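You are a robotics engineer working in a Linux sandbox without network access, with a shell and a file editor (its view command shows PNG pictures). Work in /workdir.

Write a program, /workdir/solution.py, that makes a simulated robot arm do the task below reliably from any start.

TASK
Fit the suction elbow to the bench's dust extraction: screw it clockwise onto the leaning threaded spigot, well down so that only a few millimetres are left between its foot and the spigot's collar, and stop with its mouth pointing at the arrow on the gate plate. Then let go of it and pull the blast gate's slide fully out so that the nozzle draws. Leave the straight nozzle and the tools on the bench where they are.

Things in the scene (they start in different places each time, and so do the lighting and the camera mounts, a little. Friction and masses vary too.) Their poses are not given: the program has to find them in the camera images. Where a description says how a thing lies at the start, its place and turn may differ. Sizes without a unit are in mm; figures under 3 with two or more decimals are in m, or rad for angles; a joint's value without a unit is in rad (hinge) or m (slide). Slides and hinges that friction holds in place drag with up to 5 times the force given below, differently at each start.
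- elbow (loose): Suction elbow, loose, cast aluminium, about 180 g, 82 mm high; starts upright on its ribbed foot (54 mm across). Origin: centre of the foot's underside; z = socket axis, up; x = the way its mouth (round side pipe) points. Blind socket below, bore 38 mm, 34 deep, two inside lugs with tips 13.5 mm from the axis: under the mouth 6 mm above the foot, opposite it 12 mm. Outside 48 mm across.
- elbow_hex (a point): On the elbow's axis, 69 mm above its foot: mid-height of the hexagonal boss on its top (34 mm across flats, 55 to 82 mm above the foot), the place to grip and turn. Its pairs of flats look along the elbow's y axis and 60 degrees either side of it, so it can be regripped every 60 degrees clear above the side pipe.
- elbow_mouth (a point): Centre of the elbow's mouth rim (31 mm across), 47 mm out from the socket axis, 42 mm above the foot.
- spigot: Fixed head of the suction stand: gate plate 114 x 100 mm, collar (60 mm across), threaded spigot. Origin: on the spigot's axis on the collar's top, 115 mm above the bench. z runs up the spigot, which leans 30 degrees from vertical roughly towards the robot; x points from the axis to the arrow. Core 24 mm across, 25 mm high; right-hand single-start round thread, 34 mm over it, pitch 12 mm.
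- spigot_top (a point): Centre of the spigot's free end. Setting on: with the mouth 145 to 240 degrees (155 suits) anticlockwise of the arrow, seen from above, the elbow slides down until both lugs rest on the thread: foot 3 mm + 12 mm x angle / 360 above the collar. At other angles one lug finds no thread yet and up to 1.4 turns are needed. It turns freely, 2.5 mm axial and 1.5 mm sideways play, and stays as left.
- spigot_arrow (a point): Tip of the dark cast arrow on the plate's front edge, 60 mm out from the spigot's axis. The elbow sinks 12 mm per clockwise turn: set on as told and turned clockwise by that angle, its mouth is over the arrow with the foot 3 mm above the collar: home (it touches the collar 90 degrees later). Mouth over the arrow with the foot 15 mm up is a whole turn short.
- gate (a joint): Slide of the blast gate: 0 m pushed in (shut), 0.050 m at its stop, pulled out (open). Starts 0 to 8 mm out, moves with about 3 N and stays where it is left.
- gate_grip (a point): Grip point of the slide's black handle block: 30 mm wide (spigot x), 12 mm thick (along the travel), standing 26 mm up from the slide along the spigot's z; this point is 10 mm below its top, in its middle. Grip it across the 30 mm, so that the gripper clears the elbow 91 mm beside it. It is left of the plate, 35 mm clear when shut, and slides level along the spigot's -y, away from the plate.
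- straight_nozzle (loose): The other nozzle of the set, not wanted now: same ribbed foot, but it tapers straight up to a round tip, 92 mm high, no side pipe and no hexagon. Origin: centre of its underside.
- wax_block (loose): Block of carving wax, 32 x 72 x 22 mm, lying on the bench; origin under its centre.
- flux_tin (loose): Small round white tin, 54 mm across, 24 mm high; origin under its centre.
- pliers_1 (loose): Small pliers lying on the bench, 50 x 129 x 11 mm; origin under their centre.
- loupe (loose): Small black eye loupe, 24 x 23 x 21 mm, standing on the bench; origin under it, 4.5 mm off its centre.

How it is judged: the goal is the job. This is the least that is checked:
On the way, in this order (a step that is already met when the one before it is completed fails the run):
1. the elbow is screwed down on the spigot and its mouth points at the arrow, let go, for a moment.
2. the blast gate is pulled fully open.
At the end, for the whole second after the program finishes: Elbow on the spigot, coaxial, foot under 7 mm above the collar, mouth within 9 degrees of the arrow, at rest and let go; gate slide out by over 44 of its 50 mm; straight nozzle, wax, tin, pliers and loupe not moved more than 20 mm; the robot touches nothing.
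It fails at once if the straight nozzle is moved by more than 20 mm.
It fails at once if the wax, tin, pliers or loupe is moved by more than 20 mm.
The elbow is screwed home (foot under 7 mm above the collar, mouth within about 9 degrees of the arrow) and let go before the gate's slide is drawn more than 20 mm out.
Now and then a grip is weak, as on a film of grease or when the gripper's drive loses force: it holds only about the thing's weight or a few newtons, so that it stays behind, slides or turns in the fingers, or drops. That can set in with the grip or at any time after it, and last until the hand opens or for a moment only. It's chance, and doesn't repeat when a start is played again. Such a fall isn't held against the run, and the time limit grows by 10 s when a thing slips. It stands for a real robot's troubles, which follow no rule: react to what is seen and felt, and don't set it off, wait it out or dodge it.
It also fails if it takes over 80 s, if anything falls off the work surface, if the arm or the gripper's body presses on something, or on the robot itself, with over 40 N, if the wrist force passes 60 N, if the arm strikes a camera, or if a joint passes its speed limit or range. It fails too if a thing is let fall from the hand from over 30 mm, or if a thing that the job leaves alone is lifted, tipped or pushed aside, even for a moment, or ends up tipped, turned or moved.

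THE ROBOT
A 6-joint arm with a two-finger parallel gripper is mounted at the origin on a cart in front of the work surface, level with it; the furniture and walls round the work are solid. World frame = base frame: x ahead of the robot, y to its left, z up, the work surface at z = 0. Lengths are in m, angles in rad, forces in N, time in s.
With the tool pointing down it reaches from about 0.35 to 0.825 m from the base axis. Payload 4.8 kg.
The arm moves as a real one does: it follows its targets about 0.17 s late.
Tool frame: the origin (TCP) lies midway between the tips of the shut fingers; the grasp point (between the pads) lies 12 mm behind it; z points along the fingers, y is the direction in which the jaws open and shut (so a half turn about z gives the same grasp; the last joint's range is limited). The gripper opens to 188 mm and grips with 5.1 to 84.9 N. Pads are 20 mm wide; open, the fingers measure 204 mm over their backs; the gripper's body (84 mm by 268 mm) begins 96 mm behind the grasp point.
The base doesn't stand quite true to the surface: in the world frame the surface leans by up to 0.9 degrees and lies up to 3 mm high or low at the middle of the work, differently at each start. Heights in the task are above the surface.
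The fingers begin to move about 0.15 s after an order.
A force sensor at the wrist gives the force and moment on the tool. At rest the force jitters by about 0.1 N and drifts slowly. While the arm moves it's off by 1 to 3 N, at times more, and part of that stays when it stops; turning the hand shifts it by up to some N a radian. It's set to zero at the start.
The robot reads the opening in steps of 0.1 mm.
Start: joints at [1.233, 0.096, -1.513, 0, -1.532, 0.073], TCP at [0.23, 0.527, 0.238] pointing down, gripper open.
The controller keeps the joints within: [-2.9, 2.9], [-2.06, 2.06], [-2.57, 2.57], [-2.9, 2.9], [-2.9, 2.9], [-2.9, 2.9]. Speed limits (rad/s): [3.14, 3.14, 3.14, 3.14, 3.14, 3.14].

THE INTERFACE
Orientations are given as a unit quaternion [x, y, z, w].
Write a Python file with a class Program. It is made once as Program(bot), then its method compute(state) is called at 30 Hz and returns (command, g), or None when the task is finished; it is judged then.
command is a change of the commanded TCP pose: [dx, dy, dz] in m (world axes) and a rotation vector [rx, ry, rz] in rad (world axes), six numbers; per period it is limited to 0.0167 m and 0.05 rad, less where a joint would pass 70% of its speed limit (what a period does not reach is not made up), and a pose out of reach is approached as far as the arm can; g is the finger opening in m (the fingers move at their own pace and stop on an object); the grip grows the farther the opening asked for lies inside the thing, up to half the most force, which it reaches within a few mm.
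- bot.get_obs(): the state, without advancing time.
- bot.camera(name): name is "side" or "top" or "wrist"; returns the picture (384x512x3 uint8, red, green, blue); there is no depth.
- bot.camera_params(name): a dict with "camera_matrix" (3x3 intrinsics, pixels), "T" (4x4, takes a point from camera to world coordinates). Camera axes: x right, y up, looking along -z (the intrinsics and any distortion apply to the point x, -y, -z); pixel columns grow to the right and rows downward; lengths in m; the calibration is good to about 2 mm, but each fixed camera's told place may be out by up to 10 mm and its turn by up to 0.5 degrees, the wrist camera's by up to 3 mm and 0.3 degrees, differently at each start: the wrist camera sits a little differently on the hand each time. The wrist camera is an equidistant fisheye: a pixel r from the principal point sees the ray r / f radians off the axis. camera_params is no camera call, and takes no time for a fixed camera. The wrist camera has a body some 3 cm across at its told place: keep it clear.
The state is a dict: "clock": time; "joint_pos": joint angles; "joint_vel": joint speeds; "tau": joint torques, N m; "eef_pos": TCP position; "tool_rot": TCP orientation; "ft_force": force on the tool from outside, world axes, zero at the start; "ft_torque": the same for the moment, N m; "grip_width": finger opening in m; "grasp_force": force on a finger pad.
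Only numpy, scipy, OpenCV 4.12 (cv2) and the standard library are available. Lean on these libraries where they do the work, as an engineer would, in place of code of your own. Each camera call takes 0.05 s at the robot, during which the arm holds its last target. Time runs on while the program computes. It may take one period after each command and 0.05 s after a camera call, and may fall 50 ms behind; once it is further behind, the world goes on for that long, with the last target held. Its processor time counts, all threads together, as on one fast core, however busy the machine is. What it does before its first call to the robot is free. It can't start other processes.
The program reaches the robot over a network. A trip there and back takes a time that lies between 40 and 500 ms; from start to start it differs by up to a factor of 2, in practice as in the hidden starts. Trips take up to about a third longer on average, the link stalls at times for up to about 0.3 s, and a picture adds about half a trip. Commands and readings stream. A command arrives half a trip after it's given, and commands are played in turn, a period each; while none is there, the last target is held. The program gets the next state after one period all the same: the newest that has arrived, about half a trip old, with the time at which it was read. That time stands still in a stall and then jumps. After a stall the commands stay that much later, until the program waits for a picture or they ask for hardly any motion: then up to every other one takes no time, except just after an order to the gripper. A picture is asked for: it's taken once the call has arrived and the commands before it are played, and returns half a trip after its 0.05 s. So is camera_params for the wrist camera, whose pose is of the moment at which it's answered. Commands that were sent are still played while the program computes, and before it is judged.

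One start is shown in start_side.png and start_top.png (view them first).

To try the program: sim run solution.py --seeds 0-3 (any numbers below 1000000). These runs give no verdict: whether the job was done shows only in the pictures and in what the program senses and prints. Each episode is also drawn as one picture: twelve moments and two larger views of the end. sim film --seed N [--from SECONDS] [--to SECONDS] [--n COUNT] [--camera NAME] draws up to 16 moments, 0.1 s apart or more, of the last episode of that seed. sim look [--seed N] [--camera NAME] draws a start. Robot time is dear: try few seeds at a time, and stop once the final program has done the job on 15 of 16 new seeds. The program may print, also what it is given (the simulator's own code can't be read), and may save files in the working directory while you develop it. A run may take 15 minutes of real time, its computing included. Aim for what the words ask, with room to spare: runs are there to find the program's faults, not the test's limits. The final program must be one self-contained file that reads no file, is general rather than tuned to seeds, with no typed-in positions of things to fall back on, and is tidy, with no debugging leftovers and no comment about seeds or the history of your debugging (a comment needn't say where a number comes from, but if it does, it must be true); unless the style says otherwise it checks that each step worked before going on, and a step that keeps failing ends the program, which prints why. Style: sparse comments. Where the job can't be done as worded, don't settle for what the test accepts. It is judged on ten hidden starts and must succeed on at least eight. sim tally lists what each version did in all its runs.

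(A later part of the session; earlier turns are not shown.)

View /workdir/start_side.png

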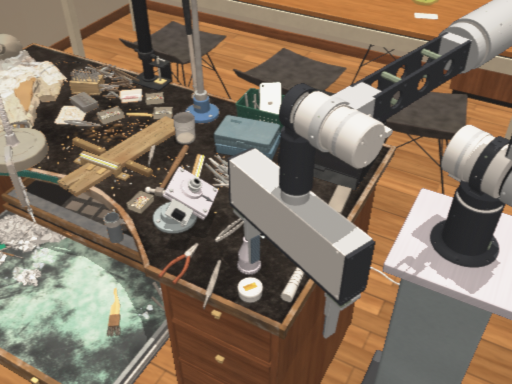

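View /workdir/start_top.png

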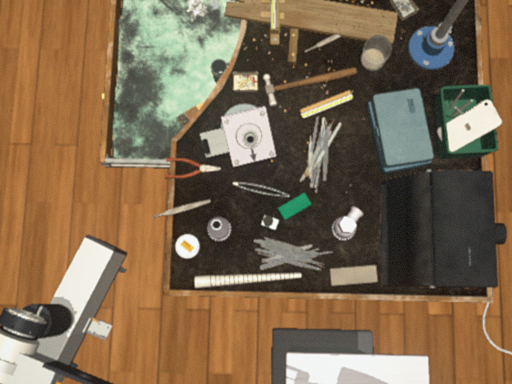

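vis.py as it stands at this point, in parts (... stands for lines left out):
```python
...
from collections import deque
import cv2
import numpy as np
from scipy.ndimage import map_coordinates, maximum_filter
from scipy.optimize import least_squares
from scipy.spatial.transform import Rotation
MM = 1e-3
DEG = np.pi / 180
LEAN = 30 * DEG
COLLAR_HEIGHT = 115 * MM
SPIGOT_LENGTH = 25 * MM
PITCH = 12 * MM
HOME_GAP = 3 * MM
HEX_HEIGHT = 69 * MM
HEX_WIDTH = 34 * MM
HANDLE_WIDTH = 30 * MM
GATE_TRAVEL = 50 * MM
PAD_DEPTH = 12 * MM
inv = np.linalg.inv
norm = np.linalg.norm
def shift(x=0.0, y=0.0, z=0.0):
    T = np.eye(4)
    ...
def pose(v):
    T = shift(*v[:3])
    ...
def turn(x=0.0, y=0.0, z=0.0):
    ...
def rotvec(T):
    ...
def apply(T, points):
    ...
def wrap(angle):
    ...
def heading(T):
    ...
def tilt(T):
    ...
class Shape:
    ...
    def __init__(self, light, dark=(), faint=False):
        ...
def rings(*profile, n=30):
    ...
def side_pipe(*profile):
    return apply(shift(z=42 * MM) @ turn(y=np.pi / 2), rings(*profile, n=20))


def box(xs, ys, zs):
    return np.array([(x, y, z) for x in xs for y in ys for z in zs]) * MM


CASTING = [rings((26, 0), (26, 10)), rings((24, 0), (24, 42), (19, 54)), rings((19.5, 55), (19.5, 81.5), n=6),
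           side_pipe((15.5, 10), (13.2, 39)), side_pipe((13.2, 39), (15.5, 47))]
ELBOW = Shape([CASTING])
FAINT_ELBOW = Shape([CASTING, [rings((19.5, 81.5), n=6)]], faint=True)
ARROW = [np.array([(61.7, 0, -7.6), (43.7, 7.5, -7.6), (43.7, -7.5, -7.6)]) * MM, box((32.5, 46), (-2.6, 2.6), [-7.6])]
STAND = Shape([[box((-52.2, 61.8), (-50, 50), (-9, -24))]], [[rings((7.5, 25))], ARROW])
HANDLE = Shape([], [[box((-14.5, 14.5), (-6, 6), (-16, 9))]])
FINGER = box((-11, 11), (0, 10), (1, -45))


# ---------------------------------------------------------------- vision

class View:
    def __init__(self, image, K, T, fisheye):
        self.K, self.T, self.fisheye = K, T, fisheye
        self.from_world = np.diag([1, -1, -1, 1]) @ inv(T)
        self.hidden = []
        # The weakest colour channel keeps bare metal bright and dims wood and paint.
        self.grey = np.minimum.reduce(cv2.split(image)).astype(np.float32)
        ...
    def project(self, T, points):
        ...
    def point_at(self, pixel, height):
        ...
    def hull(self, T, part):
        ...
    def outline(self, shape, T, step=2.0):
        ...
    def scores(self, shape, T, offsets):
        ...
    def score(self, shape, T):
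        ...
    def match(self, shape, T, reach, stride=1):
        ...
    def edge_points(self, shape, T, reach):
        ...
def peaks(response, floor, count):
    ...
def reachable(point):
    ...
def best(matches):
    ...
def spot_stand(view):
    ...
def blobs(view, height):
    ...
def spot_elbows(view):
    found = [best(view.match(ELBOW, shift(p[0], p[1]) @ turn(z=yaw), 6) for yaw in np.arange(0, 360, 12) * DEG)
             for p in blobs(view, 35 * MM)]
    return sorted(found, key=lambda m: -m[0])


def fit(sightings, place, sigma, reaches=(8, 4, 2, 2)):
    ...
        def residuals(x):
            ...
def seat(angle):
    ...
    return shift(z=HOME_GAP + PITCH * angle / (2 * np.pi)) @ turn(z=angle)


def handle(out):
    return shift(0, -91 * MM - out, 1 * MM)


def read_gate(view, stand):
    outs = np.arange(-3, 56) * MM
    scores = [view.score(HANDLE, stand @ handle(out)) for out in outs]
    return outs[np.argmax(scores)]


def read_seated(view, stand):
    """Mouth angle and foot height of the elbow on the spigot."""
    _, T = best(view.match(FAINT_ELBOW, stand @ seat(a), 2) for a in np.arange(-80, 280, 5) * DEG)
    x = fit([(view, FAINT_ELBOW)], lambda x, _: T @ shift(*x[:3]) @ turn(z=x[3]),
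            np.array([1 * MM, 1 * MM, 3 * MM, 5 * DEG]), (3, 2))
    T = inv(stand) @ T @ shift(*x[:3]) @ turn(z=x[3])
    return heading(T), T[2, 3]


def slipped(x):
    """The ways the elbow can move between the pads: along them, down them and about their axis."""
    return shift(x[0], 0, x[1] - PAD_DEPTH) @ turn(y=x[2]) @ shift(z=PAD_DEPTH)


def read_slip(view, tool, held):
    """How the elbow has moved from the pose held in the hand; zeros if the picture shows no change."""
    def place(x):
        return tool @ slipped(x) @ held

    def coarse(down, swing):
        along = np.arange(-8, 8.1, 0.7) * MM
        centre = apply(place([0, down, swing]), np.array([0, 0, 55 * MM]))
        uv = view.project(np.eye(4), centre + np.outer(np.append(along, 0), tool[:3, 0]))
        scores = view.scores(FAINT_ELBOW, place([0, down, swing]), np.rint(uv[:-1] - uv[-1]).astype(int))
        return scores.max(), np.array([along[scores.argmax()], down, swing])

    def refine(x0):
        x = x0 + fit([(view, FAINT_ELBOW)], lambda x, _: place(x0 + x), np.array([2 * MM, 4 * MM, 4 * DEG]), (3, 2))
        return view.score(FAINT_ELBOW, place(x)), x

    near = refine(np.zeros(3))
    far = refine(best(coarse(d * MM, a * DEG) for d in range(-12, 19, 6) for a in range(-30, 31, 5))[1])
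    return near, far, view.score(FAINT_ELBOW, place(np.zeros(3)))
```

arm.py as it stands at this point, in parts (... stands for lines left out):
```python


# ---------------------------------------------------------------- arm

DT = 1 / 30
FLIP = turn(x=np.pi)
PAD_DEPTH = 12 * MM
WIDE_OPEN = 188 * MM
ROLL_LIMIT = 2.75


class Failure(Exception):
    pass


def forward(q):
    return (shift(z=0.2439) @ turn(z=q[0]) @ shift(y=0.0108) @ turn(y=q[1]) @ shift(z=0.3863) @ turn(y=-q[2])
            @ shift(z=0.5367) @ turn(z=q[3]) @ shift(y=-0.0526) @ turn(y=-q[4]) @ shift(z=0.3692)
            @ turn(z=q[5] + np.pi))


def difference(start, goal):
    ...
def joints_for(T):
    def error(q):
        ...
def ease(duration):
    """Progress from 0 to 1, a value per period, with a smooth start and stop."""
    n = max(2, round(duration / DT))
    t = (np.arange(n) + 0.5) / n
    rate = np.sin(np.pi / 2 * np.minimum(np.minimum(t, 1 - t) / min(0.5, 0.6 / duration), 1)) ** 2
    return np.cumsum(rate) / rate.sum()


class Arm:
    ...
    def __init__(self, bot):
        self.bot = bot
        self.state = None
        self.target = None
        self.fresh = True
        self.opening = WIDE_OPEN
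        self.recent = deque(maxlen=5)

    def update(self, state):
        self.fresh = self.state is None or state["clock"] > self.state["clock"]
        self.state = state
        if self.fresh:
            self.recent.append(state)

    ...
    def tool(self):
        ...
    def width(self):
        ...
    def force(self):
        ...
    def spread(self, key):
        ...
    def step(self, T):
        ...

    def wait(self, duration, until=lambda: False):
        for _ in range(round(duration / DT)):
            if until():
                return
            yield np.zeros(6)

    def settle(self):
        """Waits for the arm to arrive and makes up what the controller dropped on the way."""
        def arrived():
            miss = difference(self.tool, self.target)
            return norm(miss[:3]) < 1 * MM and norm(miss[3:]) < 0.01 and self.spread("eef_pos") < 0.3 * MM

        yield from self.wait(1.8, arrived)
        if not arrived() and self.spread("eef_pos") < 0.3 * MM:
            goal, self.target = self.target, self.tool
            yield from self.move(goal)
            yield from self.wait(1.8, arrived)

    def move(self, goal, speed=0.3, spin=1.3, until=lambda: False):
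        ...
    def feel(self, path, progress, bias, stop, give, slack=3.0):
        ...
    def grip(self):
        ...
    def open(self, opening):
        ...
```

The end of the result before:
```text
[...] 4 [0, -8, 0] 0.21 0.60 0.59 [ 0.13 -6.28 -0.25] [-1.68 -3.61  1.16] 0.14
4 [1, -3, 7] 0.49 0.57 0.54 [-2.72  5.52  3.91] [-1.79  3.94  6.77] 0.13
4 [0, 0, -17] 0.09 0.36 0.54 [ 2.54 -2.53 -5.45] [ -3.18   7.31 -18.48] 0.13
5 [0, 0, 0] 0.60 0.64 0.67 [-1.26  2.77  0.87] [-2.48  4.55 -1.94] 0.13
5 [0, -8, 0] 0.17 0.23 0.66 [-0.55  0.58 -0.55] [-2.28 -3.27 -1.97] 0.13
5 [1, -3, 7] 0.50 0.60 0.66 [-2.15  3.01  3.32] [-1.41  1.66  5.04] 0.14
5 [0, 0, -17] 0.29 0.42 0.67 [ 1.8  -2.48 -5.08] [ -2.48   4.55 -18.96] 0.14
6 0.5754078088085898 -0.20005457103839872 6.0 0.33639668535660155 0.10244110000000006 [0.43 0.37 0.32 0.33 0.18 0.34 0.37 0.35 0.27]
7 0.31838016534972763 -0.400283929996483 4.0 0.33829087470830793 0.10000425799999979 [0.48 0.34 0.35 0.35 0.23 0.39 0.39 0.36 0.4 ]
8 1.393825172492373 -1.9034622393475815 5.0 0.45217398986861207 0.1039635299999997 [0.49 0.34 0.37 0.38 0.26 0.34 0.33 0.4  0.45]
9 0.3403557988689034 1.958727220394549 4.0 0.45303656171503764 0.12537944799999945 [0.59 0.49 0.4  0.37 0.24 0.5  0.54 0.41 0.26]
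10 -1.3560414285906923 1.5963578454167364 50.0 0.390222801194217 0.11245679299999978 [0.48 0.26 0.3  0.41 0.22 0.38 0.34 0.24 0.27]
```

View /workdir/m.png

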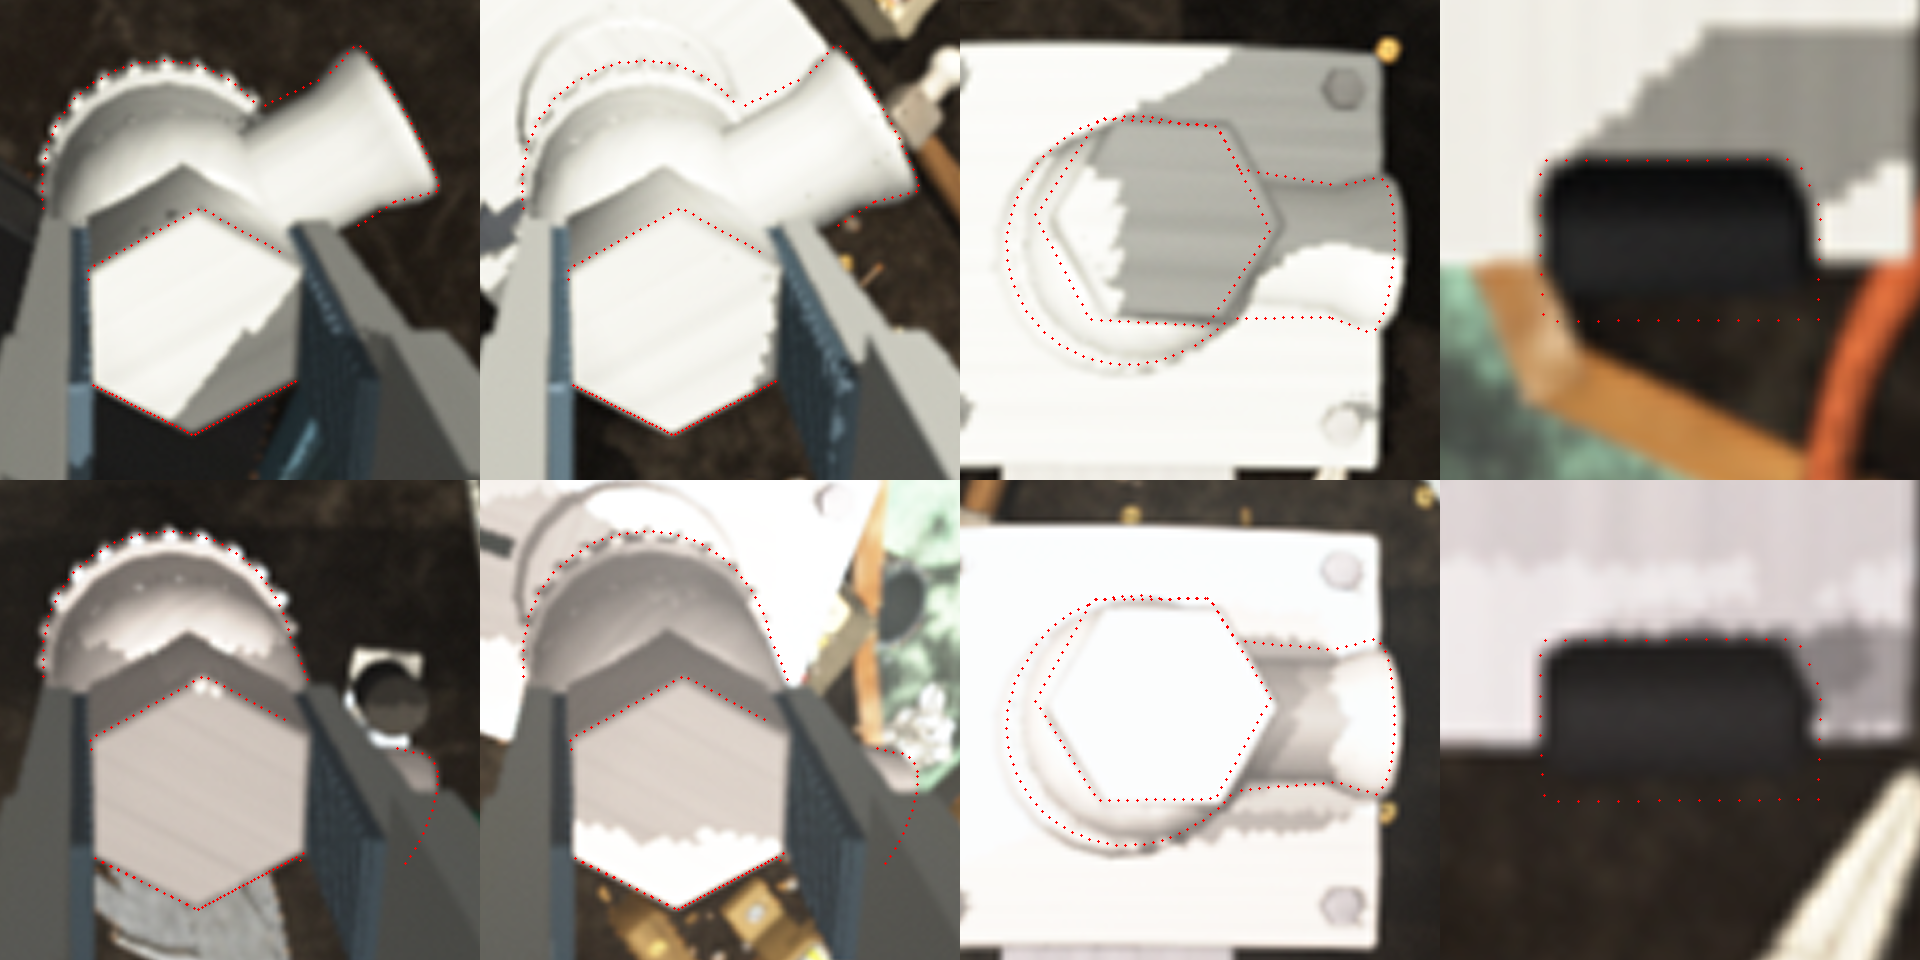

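```bash
cd /workdir; python3 - <<'E'
s=open('vis.py').read()
a=s.index('CASTING = [');b=s.index('ARROW =')
s=s[:a]+'''BODY = rings((24, 10), (24, 42), (19, 54))
HEXAGON = rings((19.3, 54.5), (19.3, 81), n=6)
CASTING = [rings((26, 0), (26, 10)), BODY, HEXAGON,
           side_pipe((15, 10), (12.9, 39)), side_pipe((12.9, 39), (15.4, 46.8))]
ELBOW = Shape([CASTING])
FAINT_ELBOW = Shape([CASTING, [BODY, HEXAGON], [HEXAGON], [rings((19, 82), n=6)]], faint=True)
'''+s[b:]
a=s.index('def read_seated');b=s.index('def slipped')
s=s[:a]+'''def read_seated(views, stand, expected):
    """Score and mouth angle of the elbow on the spigot; a close call goes to the expected angle."""
    def rate(angle):
        return np.mean([v.match(FAINT_ELBOW, stand @ seat(angle), 2)[0] for v in views]), angle

    score, angle = best(rate(a) for a in np.arange(-60, 250, 6) * DEG)
    if rate(expected)[0] > score - 0.04:
        angle = expected
    x = fit([(v, FAINT_ELBOW) for v in views], lambda x, _: stand @ seat(angle) @ pose(x),
            np.array([1 * MM, 1 * MM, 1 * MM, 1 * DEG, 1 * DEG, 4 * DEG]), (3, 2))
    return score, angle + x[5]


'''+s[b:]
a=s.index('    near = refine(')
s=s[:a]+'''    score, x = refine(best(coarse(d * MM, a * DEG) for d in range(-6, 19, 6) for a in range(-30, 31, 5))[1])
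    return x if score > view.match(FAINT_ELBOW, tool @ held, 1)[0] + 0.1 else np.zeros(3)
'''
open('vis.py','w').write(s)

s=open('arm.py').read().replace('PAD_DEPTH = 12 * MM\n','')
a=s.index('    def settle');b=s.index('    def grip')
s=s[:a]+'''    def settle(self, within=1 * MM):
        """Waits for the arm to arrive and makes up what the controller dropped on the way."""
        def still():
            return self.spread("eef_pos") < 0.4 * within

        def arrived():
            miss = difference(self.tool, self.target)
            return norm(miss[:3]) < within and norm(miss[3:]) < 8 * within and still()

        yield from self.wait(1.8, arrived)
        if still() and norm(difference(self.tool, self.target) * [1, 1, 1, 0.1, 0.1, 0.1]) > 2 * within:
            goal, self.target = self.target, self.tool
            yield from self.move(goal)
            yield from self.wait(1.8, arrived)

    def move(self, goal, speed=0.35, leave=None, arrive=None, until=lambda: False):
        """Moves to goal, rolling the hand the way that stays within the last joint's range.

        leave and arrive are offsets from the two ends that bend the path into a Bezier curve.
        """
        start = self.target
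        roll = 0.0
        if norm(difference(start, goal)[3:]) > 0.1:
            roll = joints_for(goal)[5] - joints_for(start)[5]
        swing = difference(start, goal @ turn(z=-roll))[3:]
        a, b = start[:3, 3], goal[:3, 3]
        knots = [a, a + ((b - a) / 3 if leave is None else leave), b + ((a - b) / 3 if arrive is None else arrive), b]
        t = np.linspace(0, 1, 60)
        curve = np.c_[(1 - t) ** 3, 3 * t * (1 - t) ** 2, 3 * t ** 2 * (1 - t), t ** 3] @ knots
        arc = np.append(0, np.cumsum(norm(np.diff(curve, axis=0), axis=1)))
        cruise = max(arc[-1] / speed, norm(swing + roll * start[:3, 2]) / 1.4, abs(roll) / 1.8)
        for s in ease(cruise + np.clip(cruise, 0.3, 0.5)):
            if until():
                return
            T = turn(*s * swing) @ start @ turn(z=s * roll)
            T[:3, 3] = [np.interp(s * arc[-1], arc, c) for c in curve.T]
            yield self.step(T)

    def comply(self, poses, stop, give, slack=3.0):
        """Follows poses, yielding to force in the directions that give passes. True if stop(force) ended it."""
        offset = np.zeros(3)
        for T in poses:
            force = self.force - self.bias
            if stop(force):
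                return True
            push = give @ force
            offset += push / (norm(push) + 1e-9) * np.clip(norm(push) - slack, 0, 15) * 0.3 * MM * DT
            yield self.step(shift(*offset) @ T)
        return False

    def probe(self, direction, distance, speed, lead, stop):
        """Advances until stop(force) or until the hand has covered distance, then takes the load off.

        The target never leads the measured pose by more than lead, which bounds the force on a slow link.
        """
        start, origin = self.target, self.state["eef_pos"]

        def poses():
            asked = 0.0
            for _ in range(round((3 * distance / speed + 2) / DT)):
                made = (self.state["eef_pos"] - origin) @ direction
                if made > distance:
                    return
                asked = np.clip(made + lead, asked, asked + speed * DT)
                yield shift(*asked * direction) @ start

        stopped = yield from self.comply(poses(), stop, np.eye(3) - np.outer(direction, direction))
        excess = difference(self.tool, self.target)[:3] @ direction
        end = self.target
        for s in ease(20 * abs(excess)):
            yield self.step(shift(*-s * excess * direction) @ end)
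        return stopped

    def tare(self):
        self.bias = self.force

'''+s[b:]
s=s.replace('''        self.fresh = True
''','''        self.bias = np.zeros(3)
''').replace('''        self.fresh = self.state is None or state["clock"] > self.state["clock"]
        self.state = state
        if self.fresh:
''','''        if self.state is None or state["clock"] > self.state["clock"]:
            self.state = state
''').replace('0.6 / duration','0.5 / (n * DT)').replace('''class Failure(Exception):
    pass


''','')
open('arm.py','w').write(s)
E
cat > task.py <<'E'


# ---------------------------------------------------------------- task

SET_ON_ANGLE = 172 * DEG
UP = np.array([0.0, 0.0, 1.0])


class Failure(Exception):
    """The job cannot be finished."""


class Retry(Exception):
    """The elbow is out of the hand; near is its rough pose, or None if it fell."""

    def __init__(self, reason, near=None):
        super().__init__(reason)
        self.near = near


def hex_grip(angle):
    """Tool pose in the elbow's frame, on the pair of flats at a multiple of 60 degrees."""
    return shift(z=HEX_HEIGHT + 1 * MM - PAD_DEPTH) @ turn(z=angle) @ FLIP


def pick_grip(elbow):
    """Either grip lets the last joint screw the elbow home in one sweep; the first keeps the mouth in view."""
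    usable = abs(joints_for(elbow @ hex_grip(60 * DEG))[5]) < 2.45
    return min([hex_grip(60 * DEG)] + [hex_grip(120 * DEG)] * (not usable),
               key=lambda grip: abs(joints_for(elbow @ grip)[5]))


class Program:
    def __init__(self, bot):
        cv2.setNumThreads(1)
        self.bot = bot
        self.arm = Arm(bot)
        self.wrist_K = self.mount = None
        self.park = self.first_top = None
        self.stand = self.stand_views = None
        self.spot = None  # where the elbow first stood
        self.held = None  # the elbow in the tool frame
        self.job = self.run()

    def compute(self, state):
        self.arm.update(state)
        command = next(self.job, None)
        return None if command is None else (command, self.arm.opening)

    def run(self):
        try:
            elbow = yield from self.survey()
            yield from self.bring_to_spigot(elbow)
            view = yield from self.screw_home()
            yield from self.open_gate(view)
            self.say("done")
        except Failure as failure:
            self.say(f"giving up: {failure}")

    def say(self, text):
        print(f"[{self.arm.state['clock']:5.1f} s] {text}")

    # Looking

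    def top_view(self):
        params = self.bot.camera_params("top")
        return View(self.bot.camera("top"), params["camera_matrix"], params["T"], False)

    def look(self, within=1 * MM):
        arm = self.arm
        yield from arm.settle(within)
        image = self.bot.camera("wrist")
        arm.update(self.bot.get_obs())
        if self.mount is None:
            params = self.bot.camera_params("wrist")
            self.wrist_K, self.mount = params["camera_matrix"], inv(arm.tool) @ params["T"]
        view = View(image, self.wrist_K, arm.tool @ self.mount, True)
        view.hidden = [view.hull(arm.tool @ turn(z=a) @ shift(y=arm.width / 2), FINGER) for a in (0, np.pi)]
        return view

    def survey(self):
        """Finds stand and elbow from above, then measures them and the camera's mount with the wrist camera."""
        arm = self.arm
        self.first_top = self.top_view()
        score, stand = spot_stand(self.first_top)
        guesses = spot_elbows(self.first_top)[:3]
        if score < 0.4 or not guesses:
            raise Failure("the top camera does not show the stand and the elbow")
        yield from arm.wait(0.2)
        yield from arm.wait(1.0, lambda: arm.spread("eef_pos") < 0.2 * MM)
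        self.park = arm.target = arm.tool

        side = np.copysign(80 * DEG, joints_for(guesses[0] @ pick_grip(guesses[0]))[5])
        views = []
        for roll in (np.pi + side, np.pi - side):
            yield from arm.move(stand @ turn(z=roll) @ shift(-35 * MM, 0, 65 * MM) @ FLIP, arrive=0.06 * stand[:3, 2])
            views.append((yield from self.look()))
        _, stand = best(views[0].match(STAND, stand @ turn(y=-LEAN) @ turn(z=a * DEG) @ turn(y=LEAN), 36, 2)
                        for a in (-4, 0, 4))
        for guess in guesses:
            elbow, elbow_views = yield from self.view_elbow(guess)
            if elbow is not None:
                break
        else:
            raise Failure("none of the things seen from above is the elbow")

        sightings = [(v, STAND) for v in views] + [(v, ELBOW) for v in elbow_views]

        def place(x, i):
            view, shape = sightings[i]
            thing = stand @ pose(x[6:12]) if shape is STAND else elbow @ pose(x[12:])
            return view.T @ pose(x[:6]) @ inv(view.T) @ thing

        x = fit(sightings, place, np.concatenate([MOUNT_SPREAD, STANDING_SPREAD, STANDING_SPREAD]))
        score = np.mean([view.score(shape, place(x, i)) for i, (view, shape) in enumerate(sightings[:2])])
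        if score < 0.5:
            raise Failure("the stand's outline does not fit the wrist pictures")
        self.mount = self.mount @ inv(pose(x[:6]))
        self.stand, self.spot = stand @ pose(x[6:12]), elbow @ pose(x[12:])
        self.say(f"spigot at {self.stand[:3, 3].round(3)}, elbow at {self.spot[:3, 3].round(3)}")
        return self.spot

    def view_elbow(self, guess):
        """Two wrist pictures of the upright elbow and its rough pose, or None if it is not there."""
        arm = self.arm
        arm.opening = max(arm.opening, 80 * MM)
        yield from arm.move(guess @ pick_grip(guess) @ shift(-60 * MM, 0, -115 * MM), leave=0.08 * UP)
        arm.opening = 80 * MM
        first = yield from self.look()
        score, elbow = best(first.match(ELBOW, guess @ turn(z=a * DEG), 36, 2) for a in range(-180, 180, 6))
        if score < ELBOW_SEEN:
            return None, []
        yield from arm.move(elbow @ pick_grip(elbow) @ shift(z=-40 * MM), 0.2)
        return elbow, [first, (yield from self.look())]

    def find_elbow(self, near):
        if near is None:
            raise Failure("lost")
        elbow, views = yield from self.view_elbow(near)
        if elbow is None:
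            raise Retry("the elbow is not standing where it was left")
        return elbow @ pose(fit([(v, ELBOW) for v in views], lambda x, _: elbow @ pose(x), STANDING_SPREAD))

    # Carrying

    def bring_to_spigot(self, elbow):
        near = None
        for attempt in range(4):
            try:
                if attempt:
                    elbow = yield from self.find_elbow(near)
                yield from self.pick(elbow)
                yield from self.set_on()
                return
            except Retry as retry:
                self.say(retry)
                near = retry.near
        raise Failure("could not get the elbow onto the spigot")

    def on_flats(self):
        return abs(self.arm.width - HEX_WIDTH) < 1.3 * MM

    def empty(self):
        return self.arm.width < 20 * MM

    def check_hold(self):
        """Looks at the elbow in the hand, updates its pose there and returns the slip."""
        view = yield from self.look(3 * MM)
        if self.empty():
            raise Retry("the elbow fell out of the hand")
        slip = read_slip(view, self.arm.tool, self.held)
        if slip.any():
            self.held = slipped(slip) @ self.held
            self.say(f"the elbow slid {slip[1] / MM:.0f} mm and swung {slip[2] / DEG:.0f} deg in the fingers")
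        return slip

    def pick(self, elbow):
        arm = self.arm
        grip = min((hex_grip(a * DEG) for a in (60, 120)), key=lambda g: norm(rotvec(inv(arm.target) @ elbow @ g)))
        self.held = inv(grip)
        yield from arm.move(elbow @ grip, 0.1)
        yield from arm.settle()
        yield from arm.grip()
        if self.on_flats():
            yield from arm.move(shift(z=12 * MM) @ elbow @ grip, 0.05)
            if not (yield from self.check_hold()).any():
                return
            yield from arm.move(elbow @ inv(self.held) if self.held[2, 3] < 0 else elbow @ grip, 0.05)
        yield from arm.open(80 * MM)
        raise Retry("the grip on the elbow did not hold", elbow)

    def set_on(self):
        arm = self.arm
        axis = self.stand[:3, 2]
        seated = self.stand @ seat(SET_ON_ANGLE)
        above = seated @ shift(z=42 * MM)
        yield from arm.move(above @ inv(self.held), 0.3, 0.24 * UP, 0.05 * axis, self.empty)
        if self.empty():
            raise Retry("the elbow fell out of the hand")
        for nudge in (0, 2.5 * MM, -2.5 * MM):
            if abs((yield from self.check_hold())[2]) > 6 * DEG or not self.on_flats():
                break
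            yield from arm.move(seated @ shift(z=20 * MM) @ inv(self.held) @ shift(x=nudge), 0.06)
            yield from arm.settle(2 * MM)
            arm.tare()
            touched = yield from arm.probe(-axis, 30 * MM, 11 * MM, 3.5 * MM, lambda f: f @ axis > 4 or norm(f) > 20)
            yield from arm.wait(0.2)
            high = (inv(seated) @ arm.tool @ self.held)[2, 3]
            self.say(f"setting on stopped {high / MM:+.1f} mm from the thread's height")
            if touched and high < 4.5 * MM and self.on_flats():
                return
            yield from arm.move(above @ inv(self.held), 0.06)
        yield from self.put_down()
        raise Retry("put the elbow down to grip it anew", self.spot)

    def put_down(self):
        raise Failure("put down")

    # Screwing

    def screw_home(self):
        """Turns the elbow home, lets go and checks it. Ends at the gate's handle and returns the view from there."""
        arm = self.arm
        angle = SET_ON_ANGLE
        for attempt in range(4):
            if attempt:
                yield from self.regrip(angle)
            angle, firm = yield from self.sweep(angle)
            gap = (inv(self.stand) @ arm.tool @ self.held)[2, 3]
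            yield from arm.open(64 * MM)
            yield from arm.move(arm.target @ shift(z=-45 * MM), 0.15)
            views = [(yield from self.look(2 * MM))]
            if firm:
                yield from self.reach_handle(read_gate(views[0], self.stand, 10 * MM))
                views.append((yield from self.look()))
            score, angle = read_seated(views, self.stand, angle)
            self.say(f"foot {gap / MM:.1f} mm above the collar, mouth {angle / DEG:.1f} deg from the arrow")
            if score < SEATED_SEEN:
                raise Failure("the elbow is no longer on the spigot")
            if firm and abs(angle) < 5.5 * DEG and gap < 9 * MM:
                return views[-1]
        raise Failure("the elbow does not screw home")

    def sweep(self, angle):
        """Follows the thread towards the arrow. Returns the angle left and whether the grip kept to the flats."""
        arm = self.arm
        start = arm.target @ self.held
        axis = self.stand[:3, 2]
        helix = (shift(*axis * (0.8 * MM - PITCH * s * angle / (2 * np.pi))) @ start @ turn(z=-s * angle)
                 @ inv(self.held) for s in ease(abs(angle) / 1.1 + 0.5))
        stopped = yield from arm.comply(helix, lambda f: norm(f) > 30 or not self.on_flats()
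                                        or abs(arm.state["ft_torque"] @ axis) > 1.2, np.eye(3), 4.0)
        if stopped:
            self.say("the elbow turned in the fingers or jammed")
        yield from arm.wait(1.5, lambda: arm.spread("joint_pos") < 0.002)
        left = heading(inv(self.stand) @ arm.tool @ self.held)
        return wrap(left - angle / 2) + angle / 2, not stopped and self.on_flats()

    def regrip(self, angle):
        arm = self.arm
        axis = self.stand[:3, 2]
        elbow = self.stand @ seat(angle)
        grips = [hex_grip(a * DEG) for a in range(0, 360, 60)]
        rolls = np.array([joints_for(elbow @ grip)[5] for grip in grips])
        blocked = np.maximum(abs(rolls), abs(rolls + angle)) > ROLL_LIMIT
        grip = grips[np.argmin(abs(rolls - arm.state["joint_pos"][5]) + 10 * blocked)]
        self.held = inv(grip)
        over = elbow @ grip @ shift(z=-40 * MM)
        rise = difference(arm.target, over)[:3] @ axis
        if rise > 10 * MM:
            yield from arm.move(shift(*rise * axis) @ arm.target, 0.2)
        yield from arm.move(over, 0.2)
        yield from arm.move(elbow @ grip @ shift(z=-1 * MM), 0.06)
        yield from arm.settle()
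        arm.tare()
        yield from arm.grip()

    # The gate

    def reach_handle(self, out):
        axis = self.stand[:3, 2]
        goal = self.stand @ handle(out) @ shift(z=3 * MM - PAD_DEPTH) @ turn(z=np.pi / 2) @ FLIP
        drop = difference(goal, self.arm.target)[:3] @ axis
        yield from self.arm.move(goal, 0.2, difference(self.arm.target, goal)[:3] + drop * axis, drop * axis)

    def open_gate(self, view):
        arm = self.arm
        out = read_gate(view, self.stand, 12 * MM)
        for attempt in range(4):
            if attempt:
                yield from self.reach_handle(out)
                yield from arm.settle()
            arm.tare()
            yield from arm.grip()
            yield from self.pull(GATE_TRAVEL - out)
            yield from arm.open(60 * MM)
            yield from arm.move(arm.target @ shift(z=-40 * MM), 0.15)
            out = read_gate((yield from self.look()), self.stand, GATE_TRAVEL + 4 * MM)
            self.say(f"gate {out / MM:.0f} mm out")
            if out > GATE_TRAVEL - 2.5 * MM:
                return
        raise Failure("the gate does not open")

    def pull(self, travel):
        """Draws the slide until its stop is felt as a rise over the drag."""
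        arm = self.arm
        outward = -self.stand[:3, 1]
        origin = arm.state["eef_pos"]
        drag = deque([0.0], maxlen=12)

        def stop(force):
            resistance = -force @ outward
            if (arm.state["eef_pos"] - origin) @ outward < travel - 3 * MM:
                drag.append(resistance)
            elif resistance > max(np.median(drag) + 4, 0 if travel > 10 * MM else 19):
                return True
            return norm(force) > 32 or abs(arm.width - HANDLE_WIDTH) > 3 * MM

        yield from arm.probe(outward, travel + 4 * MM, 28 * MM, 35 * MM, stop)
E
python3 - <<'E'
s=open('/workdir/vis.py').read()
s=s.replace('''def read_gate(view, stand):
    outs = np.arange(-3, 56) * MM
''','''def read_gate(view, stand, most):
    outs = np.arange(0, most, 0.5 * MM)
''').replace("return sorted(found, key=lambda m: -m[0])","return [T for _, T in sorted(found, key=lambda m: -m[0])]")
s=s.replace('''class View:''','''MOUNT_SPREAD = np.array([2 * MM, 2 * MM, 2 * MM, 0.2 * DEG, 0.2 * DEG, 0.2 * DEG])
STANDING_SPREAD = np.array([10 * MM, 10 * MM, 5 * MM, 0.5 * DEG, 0.5 * DEG, 5 * DEG])
ELBOW_SEEN = 0.6
SEATED_SEEN = 0.18


class View:''')
open('/workdir/vis.py','w').write(s)
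s=open('/workdir/task.py').read()
s=s.replace('''            if not (yield from self.check_hold()).any():
                return
            yield from arm.move(elbow @ inv(self.held) if self.held[2, 3] < 0 else elbow @ grip, 0.05)
''','''            if not (yield from self.check_hold()).any():
                return
            arm.tare()
            yield from arm.probe(-UP, 10 * MM, 12 * MM, 3.5 * MM, lambda f: f[2] > 2)
''')
open('/workdir/task.py','w').write(s)
E
cat > dbg.py <<'E'


import pickle,time
np.set_printoptions(precision=3,suppress=True,linewidth=150)
REC={'views':[],'log':[]}
_vi=View.__init__
def _init(s,image,K,T,f): _vi(s,image,K,T,f); REC['views'].append(dict(im=image,K=K,T=T,fish=f,tool=PR.arm.tool,held=PR.held,w=PR.arm.width,t=PR.arm.state['clock']))
View.__init__=_init
_best=best
_rs=read_seated
def read_seated(*a):
    r=_rs(*a);print('   seated score',round(r[0],2));return r
_P=Program
class Program(_P):
    def compute(s,st):
        global PR;PR=s
        r=_P.compute(s,st);g=s.job;names=[]
        while g is not None and hasattr(g,'gi_code'): names.append(g.gi_code.co_name);g=g.gi_yieldfrom
        REC['log'].append((st,s.arm.target,names))
        if r is not None and 'hook' in globals(): r=hook(s,r,names)
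        if r is None or (st['clock']>78 and 'S' not in REC):
            REC.update(S=s.stand,E=s.spot);i=int(REC['views'][0]['T'][0,3]*1e5);print('id',i);pickle.dump(REC,open(f'd/r_{i}.pkl','wb'))
        return r
E
cat vis.py arm.py task.py > solution.py; cat solution.py dbg.py > dev.py; sim run dev.py --seeds 2,3,5,6
```

```text
seed 2: ran (37.74 s, 1.31 s of it while the program computed)
  peaks (forces smoothed over 0.04 s; joint_speed as a share of its limit): {'wrist_N': 27.97, 'joint_speed': 0.5}
  printed:
    [ 13.9 s] spigot at [0.601 0.272 0.116], elbow at [ 0.445  0.    -0.   ]
    [ 22.8 s] setting on stopped +2.0 mm from the thread's height
       seated score 0.46
    [ 30.4 s] foot 8.0 mm above the collar, mouth -1.0 deg from the arrow
    [ 36.4 s] gate 48 mm out
    [ 36.4 s] done
    id 27394
seed 3: ran (44.15 s, 1.39 s of it while the program computed)
  peaks (forces smoothed over 0.04 s; joint_speed as a share of its limit): {'wrist_N': 27.9, 'joint_speed': 0.51}
  printed:
    [ 13.6 s] spigot at [0.582 0.193 0.116], elbow at [ 0.438  0.035 -0.   ]
    [ 16.7 s] the elbow slid 12 mm and swung 0 deg in the fingers
    [ 18.1 s] the grip on the elbow did not hold
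    [ 30.0 s] setting on stopped +1.4 mm from the thread's height
       seated score 0.25
    [ 37.7 s] foot 7.3 mm above the collar, mouth -0.1 deg from the arrow
    [ 42.8 s] gate 52 mm out
    [ 42.8 s] done
    id 27132
seed 5: ran (39.02 s, 1.07 s of it while the program computed)
  peaks (forces smoothed over 0.04 s; joint_speed as a share of its limit): {'wrist_N': 28.2, 'joint_speed': 0.5}
  printed:
    [ 13.9 s] spigot at [0.618 0.233 0.114], elbow at [0.395 0.34  0.003]
    [ 23.4 s] setting on stopped +1.9 mm from the thread's height
       seated score 0.34
    [ 31.4 s] foot 7.8 mm above the collar, mouth -1.0 deg from the arrow
    [ 37.7 s] gate 50 mm out
    [ 37.7 s] done
    id 26702
seed 6: ran (37.9 s, 1.02 s of it while the program computed)
  peaks (forces smoothed over 0.04 s; joint_speed as a share of its limit): {'wrist_N': 28.25, 'joint_speed': 0.55}
  printed:
    [ 13.3 s] spigot at [0.601 0.233 0.118], elbow at [0.405 0.315 0.006]
    [ 22.5 s] setting on stopped +0.9 mm from the thread's height
       seated score 0.42
    [ 30.5 s] foot 6.9 mm above the collar, mouth 0.4 deg from the arrow
    [ 36.5 s] gate 51 mm out
    [ 36.5 s] done
    id 28791
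seed 2 drawn, picture: /workdir/pics/film_10_2.png
seed 3 drawn, picture: /workdir/pics/film_10_3.png
seed 5 drawn, picture: /workdir/pics/film_10_5.png
seed 6 drawn, picture: /workdir/pics/film_10_6.png
4 run
```

```bash
cd /workdir; cat > lg.py <<'E'
from solution import *
import pickle,sys
np.set_printoptions(precision=1,suppress=True,linewidth=170)
D=pickle.load(open(f'd/r_{sys.argv[1]}.pkl','rb'));S=D['S'];a,b,n=map(float,sys.argv[2:5])
for st,T,nm in D['log'][::int(n)]:
    if a<st['clock']<b: print('/'.join(nm[-3:]),round(st['clock'],2),apply(inv(S),st['eef_pos'])/MM,apply(inv(S),T[:3,3])/MM,st['ft_force']@S[:3,:3],round(st['ft_torque']@S[:3,2],2),round(st['grip_width']*1e3,1),round(st['grasp_force'],1))
E
python3 lg.py 27394 21.8 27.6 4; python3 lg.py 27394 31 36 5; python3 lg.py 27132 15 18 6
```

View /workdir/pics/film_10_3.png

```text
set_on/probe/comply 21.87 [-0.1  0.1 76.2] [ 0.  -0.  73.2] [ 0.7  0.8 -1.2] 0.0 33.8 42.4
set_on/probe/comply 22.0 [-0.1  0.  74.7] [ 0.  -0.  71.7] [ 0.6  0.8 -1.3] 0.02 33.8 42.4
set_on/probe/comply 22.13 [-0.2  0.  73.3] [ 0.   0.  70.2] [ 0.6  0.5 -0.9] -0.0 33.8 42.4
set_on/probe/comply 22.27 [-0.1  0.  71.8] [ 0.  -0.  68.8] [ 0.7  0.4 -1. ] -0.0 33.8 42.4
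set_on/probe/comply 22.4 [ 0.3  0.  70.1] [ 0.  -0.  67.3] [ 0.6  0.5 -0.9] -0.0 33.8 42.4
set_on/probe/comply 22.53 [ 0.1 -0.  69.1] [ 0.  -0.  65.8] [2.  0.2 5.3] -0.02 33.8 42.4
bring_to_spigot/set_on/wait 22.67 [-0.  -0.1 68.8] [ 0. -0. 69.] [ 4.6 -0.5 18.9] -0.03 33.8 42.4
bring_to_spigot/set_on/wait 22.8 [-0.1 -0.1 68.8] [ 0. -0. 69.] [ 5.  -0.4 21.6] -0.01 33.8 42.4
screw_home/sweep/comply 22.93 [-0.1 -0.1 68.8] [ 0.1 -0.  70.4] [ 5.  -0.5 21.5] -0.02 33.8 42.4
screw_home/sweep/comply 23.07 [-0.1 -0.1 68.8] [ 0.2 -0.  70.9] [ 4.7 -0.7 19.2] 0.0 33.8 42.4
screw_home/sweep/comply 23.2 [-0.2  0.  68.9] [ 0.3 -0.  71.2] [ 2.7  0.  12.5] 0.02 33.8 42.4
screw_home/sweep/comply 23.33 [-0.3  0.3 68.9] [ 0.4 -0.  71.3] [1.  0.6 7. ] 0.01 33.8 42.4
screw_home/sweep/comply 23.47 [-0.2  0.3 68.9] [ 0.4 -0.  71.1] [0.6 0.9 3.7] 0.01 33.8 42.4
screw_home/sweep/comply 23.6 [-0.   0.3 68.7] [ 0.4 -0.  70.8] [-0.1  0.7  0.9] 0.01 33.8 42.4
screw_home/sweep/comply 23.73 [ 0.4  0.3 68.5] [ 0.4 -0.  70.6] [-0.1  0.5  0.4] -0.0 33.8 42.4
screw_home/sweep/comply 23.87 [ 0.6  0.3 68.3] [ 0.4 -0.  70.3] [ 0.2  0.5 -1.5] 0.01 33.8 42.4
screw_home/sweep/comply 24.0 [ 0.7  0.4 68.3] [ 0.4 -0.  70. ] [ 1.6  0.9 -1.2] 0.01 33.8 42.4
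screw_home/sweep/comply 24.13 [ 0.7  0.4 68.3] [ 0.4 -0.  69.7] [-0.1  0.5 -1. ] -0.0 33.8 42.4
screw_home/sweep/comply 24.27 [ 0.7  0.4 68.3] [ 0.4 -0.  69.4] [ 1.3  0.5 -1.5] -0.0 33.8 42.4
screw_home/sweep/comply 24.4 [ 0.7  0.4 68.3] [ 0.4 -0.  69.2] [ 1.2  0.6 -1.2] -0.01 33.8 42.4
screw_home/sweep/comply 24.53 [ 0.7  0.4 68.3] [ 0.4 -0.  68.9] [ 1.   0.8 -0.3] 0.02 33.8 42.4
screw_home/sweep/comply 24.67 [ 0.8  0.4 68.2] [ 0.4 -0.  68.6] [ 1.6  1.  -1.4] 0.02 33.8 42.4
screw_home/sweep/comply 24.8 [ 0.7  0.4 68.3] [ 0.4 -0.  68.3] [ 1.2 -0.1 -1.9] 0.0 33.8 42.4
screw_home/sweep/comply 24.93 [ 0.4  0.3 68.2] [ 0.4 -0.  68.1] [ 0.9 -0.2 -2.6] 0.01 33.8 42.4
screw_home/sweep/comply 25.07 [ 0.   0.5 68.1] [ 0.4 -0.  67.8] [ 1.3  0.1 -3.8] 0.02 33.8 42.4
screw_home/sweep/comply 25.2 [ 0.2  1.2 67.8] [ 0.4 -0.  67.5] [ 0.9 -0.3 -2.7] 0.01 33.8 42.4
screw_home/sweep/comply 25.33 [ 0.3  1.2 67.5] [ 0.4 -0.  67.2] [ 2.7  0.7 -2.2] 0.0 33.8 42.4
screw_home/sweep/comply 25.47 [ 0.3  1.1 67.2] [ 0.4 -0.  66.9] [ 1.8 -0.  -1.5] 0.01 33.8 42.4
screw_home/sweep/comply 25.6 [ 0.3  1.1 67. ] [ 0.4 -0.  66.7] [ 1.1  0.4 -1. ] 0.02 33.8 42.4
screw_home/sweep/comply 25.73 [ 0.4  1.  66.7] [ 0.4 -0.  66.4] [ 1.2 -0.  -0.8] 0.01 33.8 42.4
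screw_home/sweep/comply 25.87 [ 0.4  1.  66.4] [ 0.4 -0.  66.3] [ 1.1  0.2 -2.3] 0.01 33.8 42.4
screw_home/sweep/comply 26.0 [ 0.4  0.9 66.1] [ 0.4 -0.  66.3] [ 0.8  0.4 -1.9] -0.0 33.8 42.4
screw_home/sweep/wait 26.13 [ 0.4  0.8 66. ] [ 0.4 -0.  66.3] [ 1.4  0.1 -1.9] 0.02 33.8 42.4
screw_home/sweep/wait 26.27 [ 0.5  0.9 66. ] [ 0.4 -0.  66.3] [ 1.8  0.4 -1.9] 0.02 33.8 42.4
screw_home/sweep/wait 26.4 [ 0.5  0.9 65.9] [ 0.4 -0.  66.3] [ 1.6  0.4 -2.1] 0.02 33.8 42.4
screw_home/sweep/wait 26.53 [ 0.5  0.9 66. ] [ 0.4 -0.  66.3] [ 1.6  0.5 -2.2] 0.03 33.8 42.4
screw_home/open/wait 26.67 [ 0.5  0.9 66. ] [ 0.4 -0.  66.3] [ 1.6  0.7 -2.1] 0.03 33.8 42.4
screw_home/open/wait 26.8 [ 0.5  0.9 66. ] [ 0.4 -0.  66.3] [ 1.4  0.9 -2.1] 0.02 34.1 8.6
screw_home/open/wait 26.93 [ 0.   0.7 66.1] [ 0.4 -0.  66.3] [ 1.3  0.2 -0.1] 0.03 57.1 0.0
run/screw_home/move 27.07 [-0.   0.7 66.1] [ 0.4 -0.  69.2] [ 1.   0.1 -0.1] 0.02 63.5 0.0
run/screw_home/move 27.2 [-0.1  0.7 66.2] [ 0.4 -0.  83.8] [ 0.8  0.2 -0.2] 0.01 64.0 0.0
run/screw_home/move 27.33 [ 1.   1.1 69. ] [  0.4  -0.  102.5] [ 1.2 -0.2 -1.2] 0.01 64.0 0.0
run/screw_home/move 27.47 [ 1.   1.3 83.2] [  0.4  -0.  110.9] [ 0.6  0.4 -0.7] 0.01 64.0 0.0
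pull/probe/comply 31.14 [ -0.5 -91.4  -7.9] [  0.  -92.4  -8. ] [-0.1 -0.1 -1. ] 0.01 29.7 42.4
pull/probe/comply 31.31 [ -0.6 -91.4  -7.9] [  0.  -97.1  -8. ] [-0.2 -0.1 -0.6] 0.01 29.7 42.4
pull/probe/comply 31.48 [ -0.6 -91.4  -8.1] [   0.  -101.8   -7.9] [ 4.3  2.8 10.6] 0.07 29.7 42.5
pull/probe/comply 31.64 [ -0.7 -91.4  -8.2] [   0.2 -106.4   -7.4] [ 7.7  5.  17.6] 0.26 29.7 42.5
pull/probe/comply 31.81 [ -0.6 -92.   -8.2] [   0.5 -111.1   -6.7] [ 6.8 11.6 17.5] 0.26 29.7 42.5
pull/probe/comply 31.98 [ -0.6 -95.9  -8.1] [   0.8 -115.8   -6.1] [ 5.5 11.1 11.9] 0.29 29.7 42.5
pull/probe/comply 32.14 [  -0.6 -100.    -8.1] [   0.9 -120.4   -5.7] [ 3.3 11.1  7. ] 0.27 29.7 42.5
pull/probe/comply 32.31 [  -0.7 -104.1   -8. ] [   1.  -125.1   -5.6] [ 1.5 10.8  3.6] 0.24 29.7 42.5
pull/probe/comply 32.48 [  -0.7 -108.5   -8. ] [   1.  -129.8   -5.6] [ 1.8 11.1  2.6] 0.22 29.7 42.5
pull/probe/comply 32.64 [  -0.7 -113.1   -8. ] [   1.  -134.4   -5.6] [ 2.  11.   2.2] 0.22 29.7 42.5
pull/probe/comply 32.81 [  -0.7 -117.8   -8. ] [   1.  -139.1   -5.6] [ 1.6 11.1  2.5] 0.23 29.7 42.5
pull/probe/comply 32.98 [  -0.8 -122.4   -8. ] [   1.  -143.8   -5.6] [ 2.2 10.6  3.3] 0.22 29.7 42.5
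pull/probe/comply 33.14 [  -0.8 -127.2   -8. ] [   1.  -148.4   -5.5] [ 2.2 11.3  3.3] 0.24 29.7 42.5
pull/probe/comply 33.31 [  -0.8 -131.9   -8. ] [   1.  -153.1   -5.5] [ 2.2 11.1  3.3] 0.24 29.7 42.5
pull/probe/comply 33.48 [  -0.8 -136.7   -8. ] [   1.  -157.8   -5.5] [ 1.7 11.2  4. ] 0.26 29.7 42.5
pull/probe/comply 33.64 [  -0.9 -140.6   -8.1] [   1.  -162.4   -5.4] [ 2.4 12.5  5.7] 0.2 29.7 42.5
open_gate/pull/probe 33.81 [  -0.8 -140.7   -8.1] [   1.  -162.9   -5.4] [ 3.  21.   9.6] 0.12 29.7 42.5
open_gate/pull/probe 33.98 [  -0.8 -140.8   -8.2] [   1.  -149.2   -5.4] [ 3.7 25.5 12.8] 0.15 29.7 42.5
open_gate/pull/probe 34.14 [  -0.9 -140.6   -8.1] [   1.  -140.7   -5.4] [ 4.4 14.8  8.7] 0.01 29.7 42.5
open_gate/open/wait 34.31 [  -0.9 -140.6   -8. ] [   1.  -140.7   -5.4] [ 1.7  0.6 -0.7] 0.09 29.7 42.5
open_gate/open/wait 34.48 [  -0.8 -140.1   -7.2] [   1.  -140.7   -5.4] [ 0.  -0.3 -1.2] 0.02 33.7 0.0
run/open_gate/move 34.64 [  -0.8 -140.3   -5.8] [   1.  -140.7   -5. ] [0.7 0.  0. ] 0.02 58.3 0.0
run/open_gate/move 34.81 [  -0.2 -140.    -5.5] [   1.  -140.7    7.7] [ 0.4  0.1 -0. ] 0.0 59.9 0.0
run/open_gate/move 34.98 [   0.6 -138.4   -1. ] [   1.  -140.7   29. ] [ 0.7 -0.3 -0.9] 0.01 60.0 0.0
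run/open_gate/move 35.14 [   0.  -139.2   17. ] [   1.  -140.7   34.6] [ 0.9  0.1 -0.3] 0.01 60.0 0.0
look/settle/wait 35.31 [   0.2 -141.7   31.7] [   1.  -140.7   34.6] [0.  0.4 0.8] 0.01 60.0 0.0
look/settle/wait 35.48 [   2.2 -144.8   34.9] [   1.  -140.7   34.6] [ 1.3 -1.7  0.4] 0.03 60.0 0.0
look/settle/wait 35.64 [   2.1 -143.2   34.9] [   1.  -140.7   34.6] [ 0.4 -0.1 -0.1] 0.01 60.0 0.0
look/settle/wait 35.81 [   1.9 -142.8   34.9] [   1.  -140.7   34.6] [-0.   0.2  0.1] 0.02 60.0 0.0
look/settle/wait 35.98 [   1.5 -141.6   34.7] [   1.  -140.7   34.6] [ 0.3  0.1 -0.1] 0.02 60.0 0.0
pick/grip/wait 15.13 [203.   71.   53.3] [203.2  71.   53.3] [ 0.4  0.2 -0.3] 0.02 80.0 0.0
pick/grip/wait 15.33 [203.1  71.   53.3] [203.2  71.   53.3] [ 0.4  0.3 -0.3] 0.0 61.4 0.0
pick/grip/wait 15.53 [203.1  71.   53.3] [203.2  71.   53.3] [ 0.2  0.3 -0.2] 0.02 33.8 42.4
bring_to_spigot/pick/move 15.73 [203.1  71.   53.3] [202.1  71.   55. ] [ 0.2  0.3 -0.2] 0.02 33.8 42.4
bring_to_spigot/pick/move 15.93 [203.1  71.   53.3] [198.   71.   61.9] [ 0.2  0.2 -0. ] 0.01 33.8 42.4
look/settle/wait 16.13 [205.8  69.6  56.6] [197.   71.   63.6] [ 2.4  0.2 -2.5] -0.0 33.8 42.4
look/settle/wait 16.33 [199.1  70.7  61.7] [197.   71.   63.6] [ 0.8  0.8 -1.4] 0.0 33.9 16.2
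pick/probe/comply 16.53 [197.4  71.   63. ] [197.2  71.   63.2] [ 1.1  0.3 -1.4] 0.02 33.8 16.2
pick/probe/comply 17.03 [197.   71.   63.5] [198.4  71.   61.2] [ 1.1  0.1 -1.4] 0.01 33.8 16.2
pick/probe/comply 17.23 [196.9  71.   63.5] [198.7  71.   60.7] [ 1.2  0.2 -1.2] -0.01 33.8 16.2
pick/probe/comply 17.43 [195.4  71.6  62.6] [198.7  71.   60.7] [ 1.1 -0.  -1. ] 0.0 33.8 16.2
pick/open/wait 17.63 [195.9  71.6  61.9] [197.1  71.   63.5] [-0.6  0.1  0.9] -0.0 33.8 16.2
pick/open/wait 17.83 [197.   71.5  61.3] [197.1  71.   63.5] [-0.5  0.5 -0.4] 0.07 33.8 16.2
```

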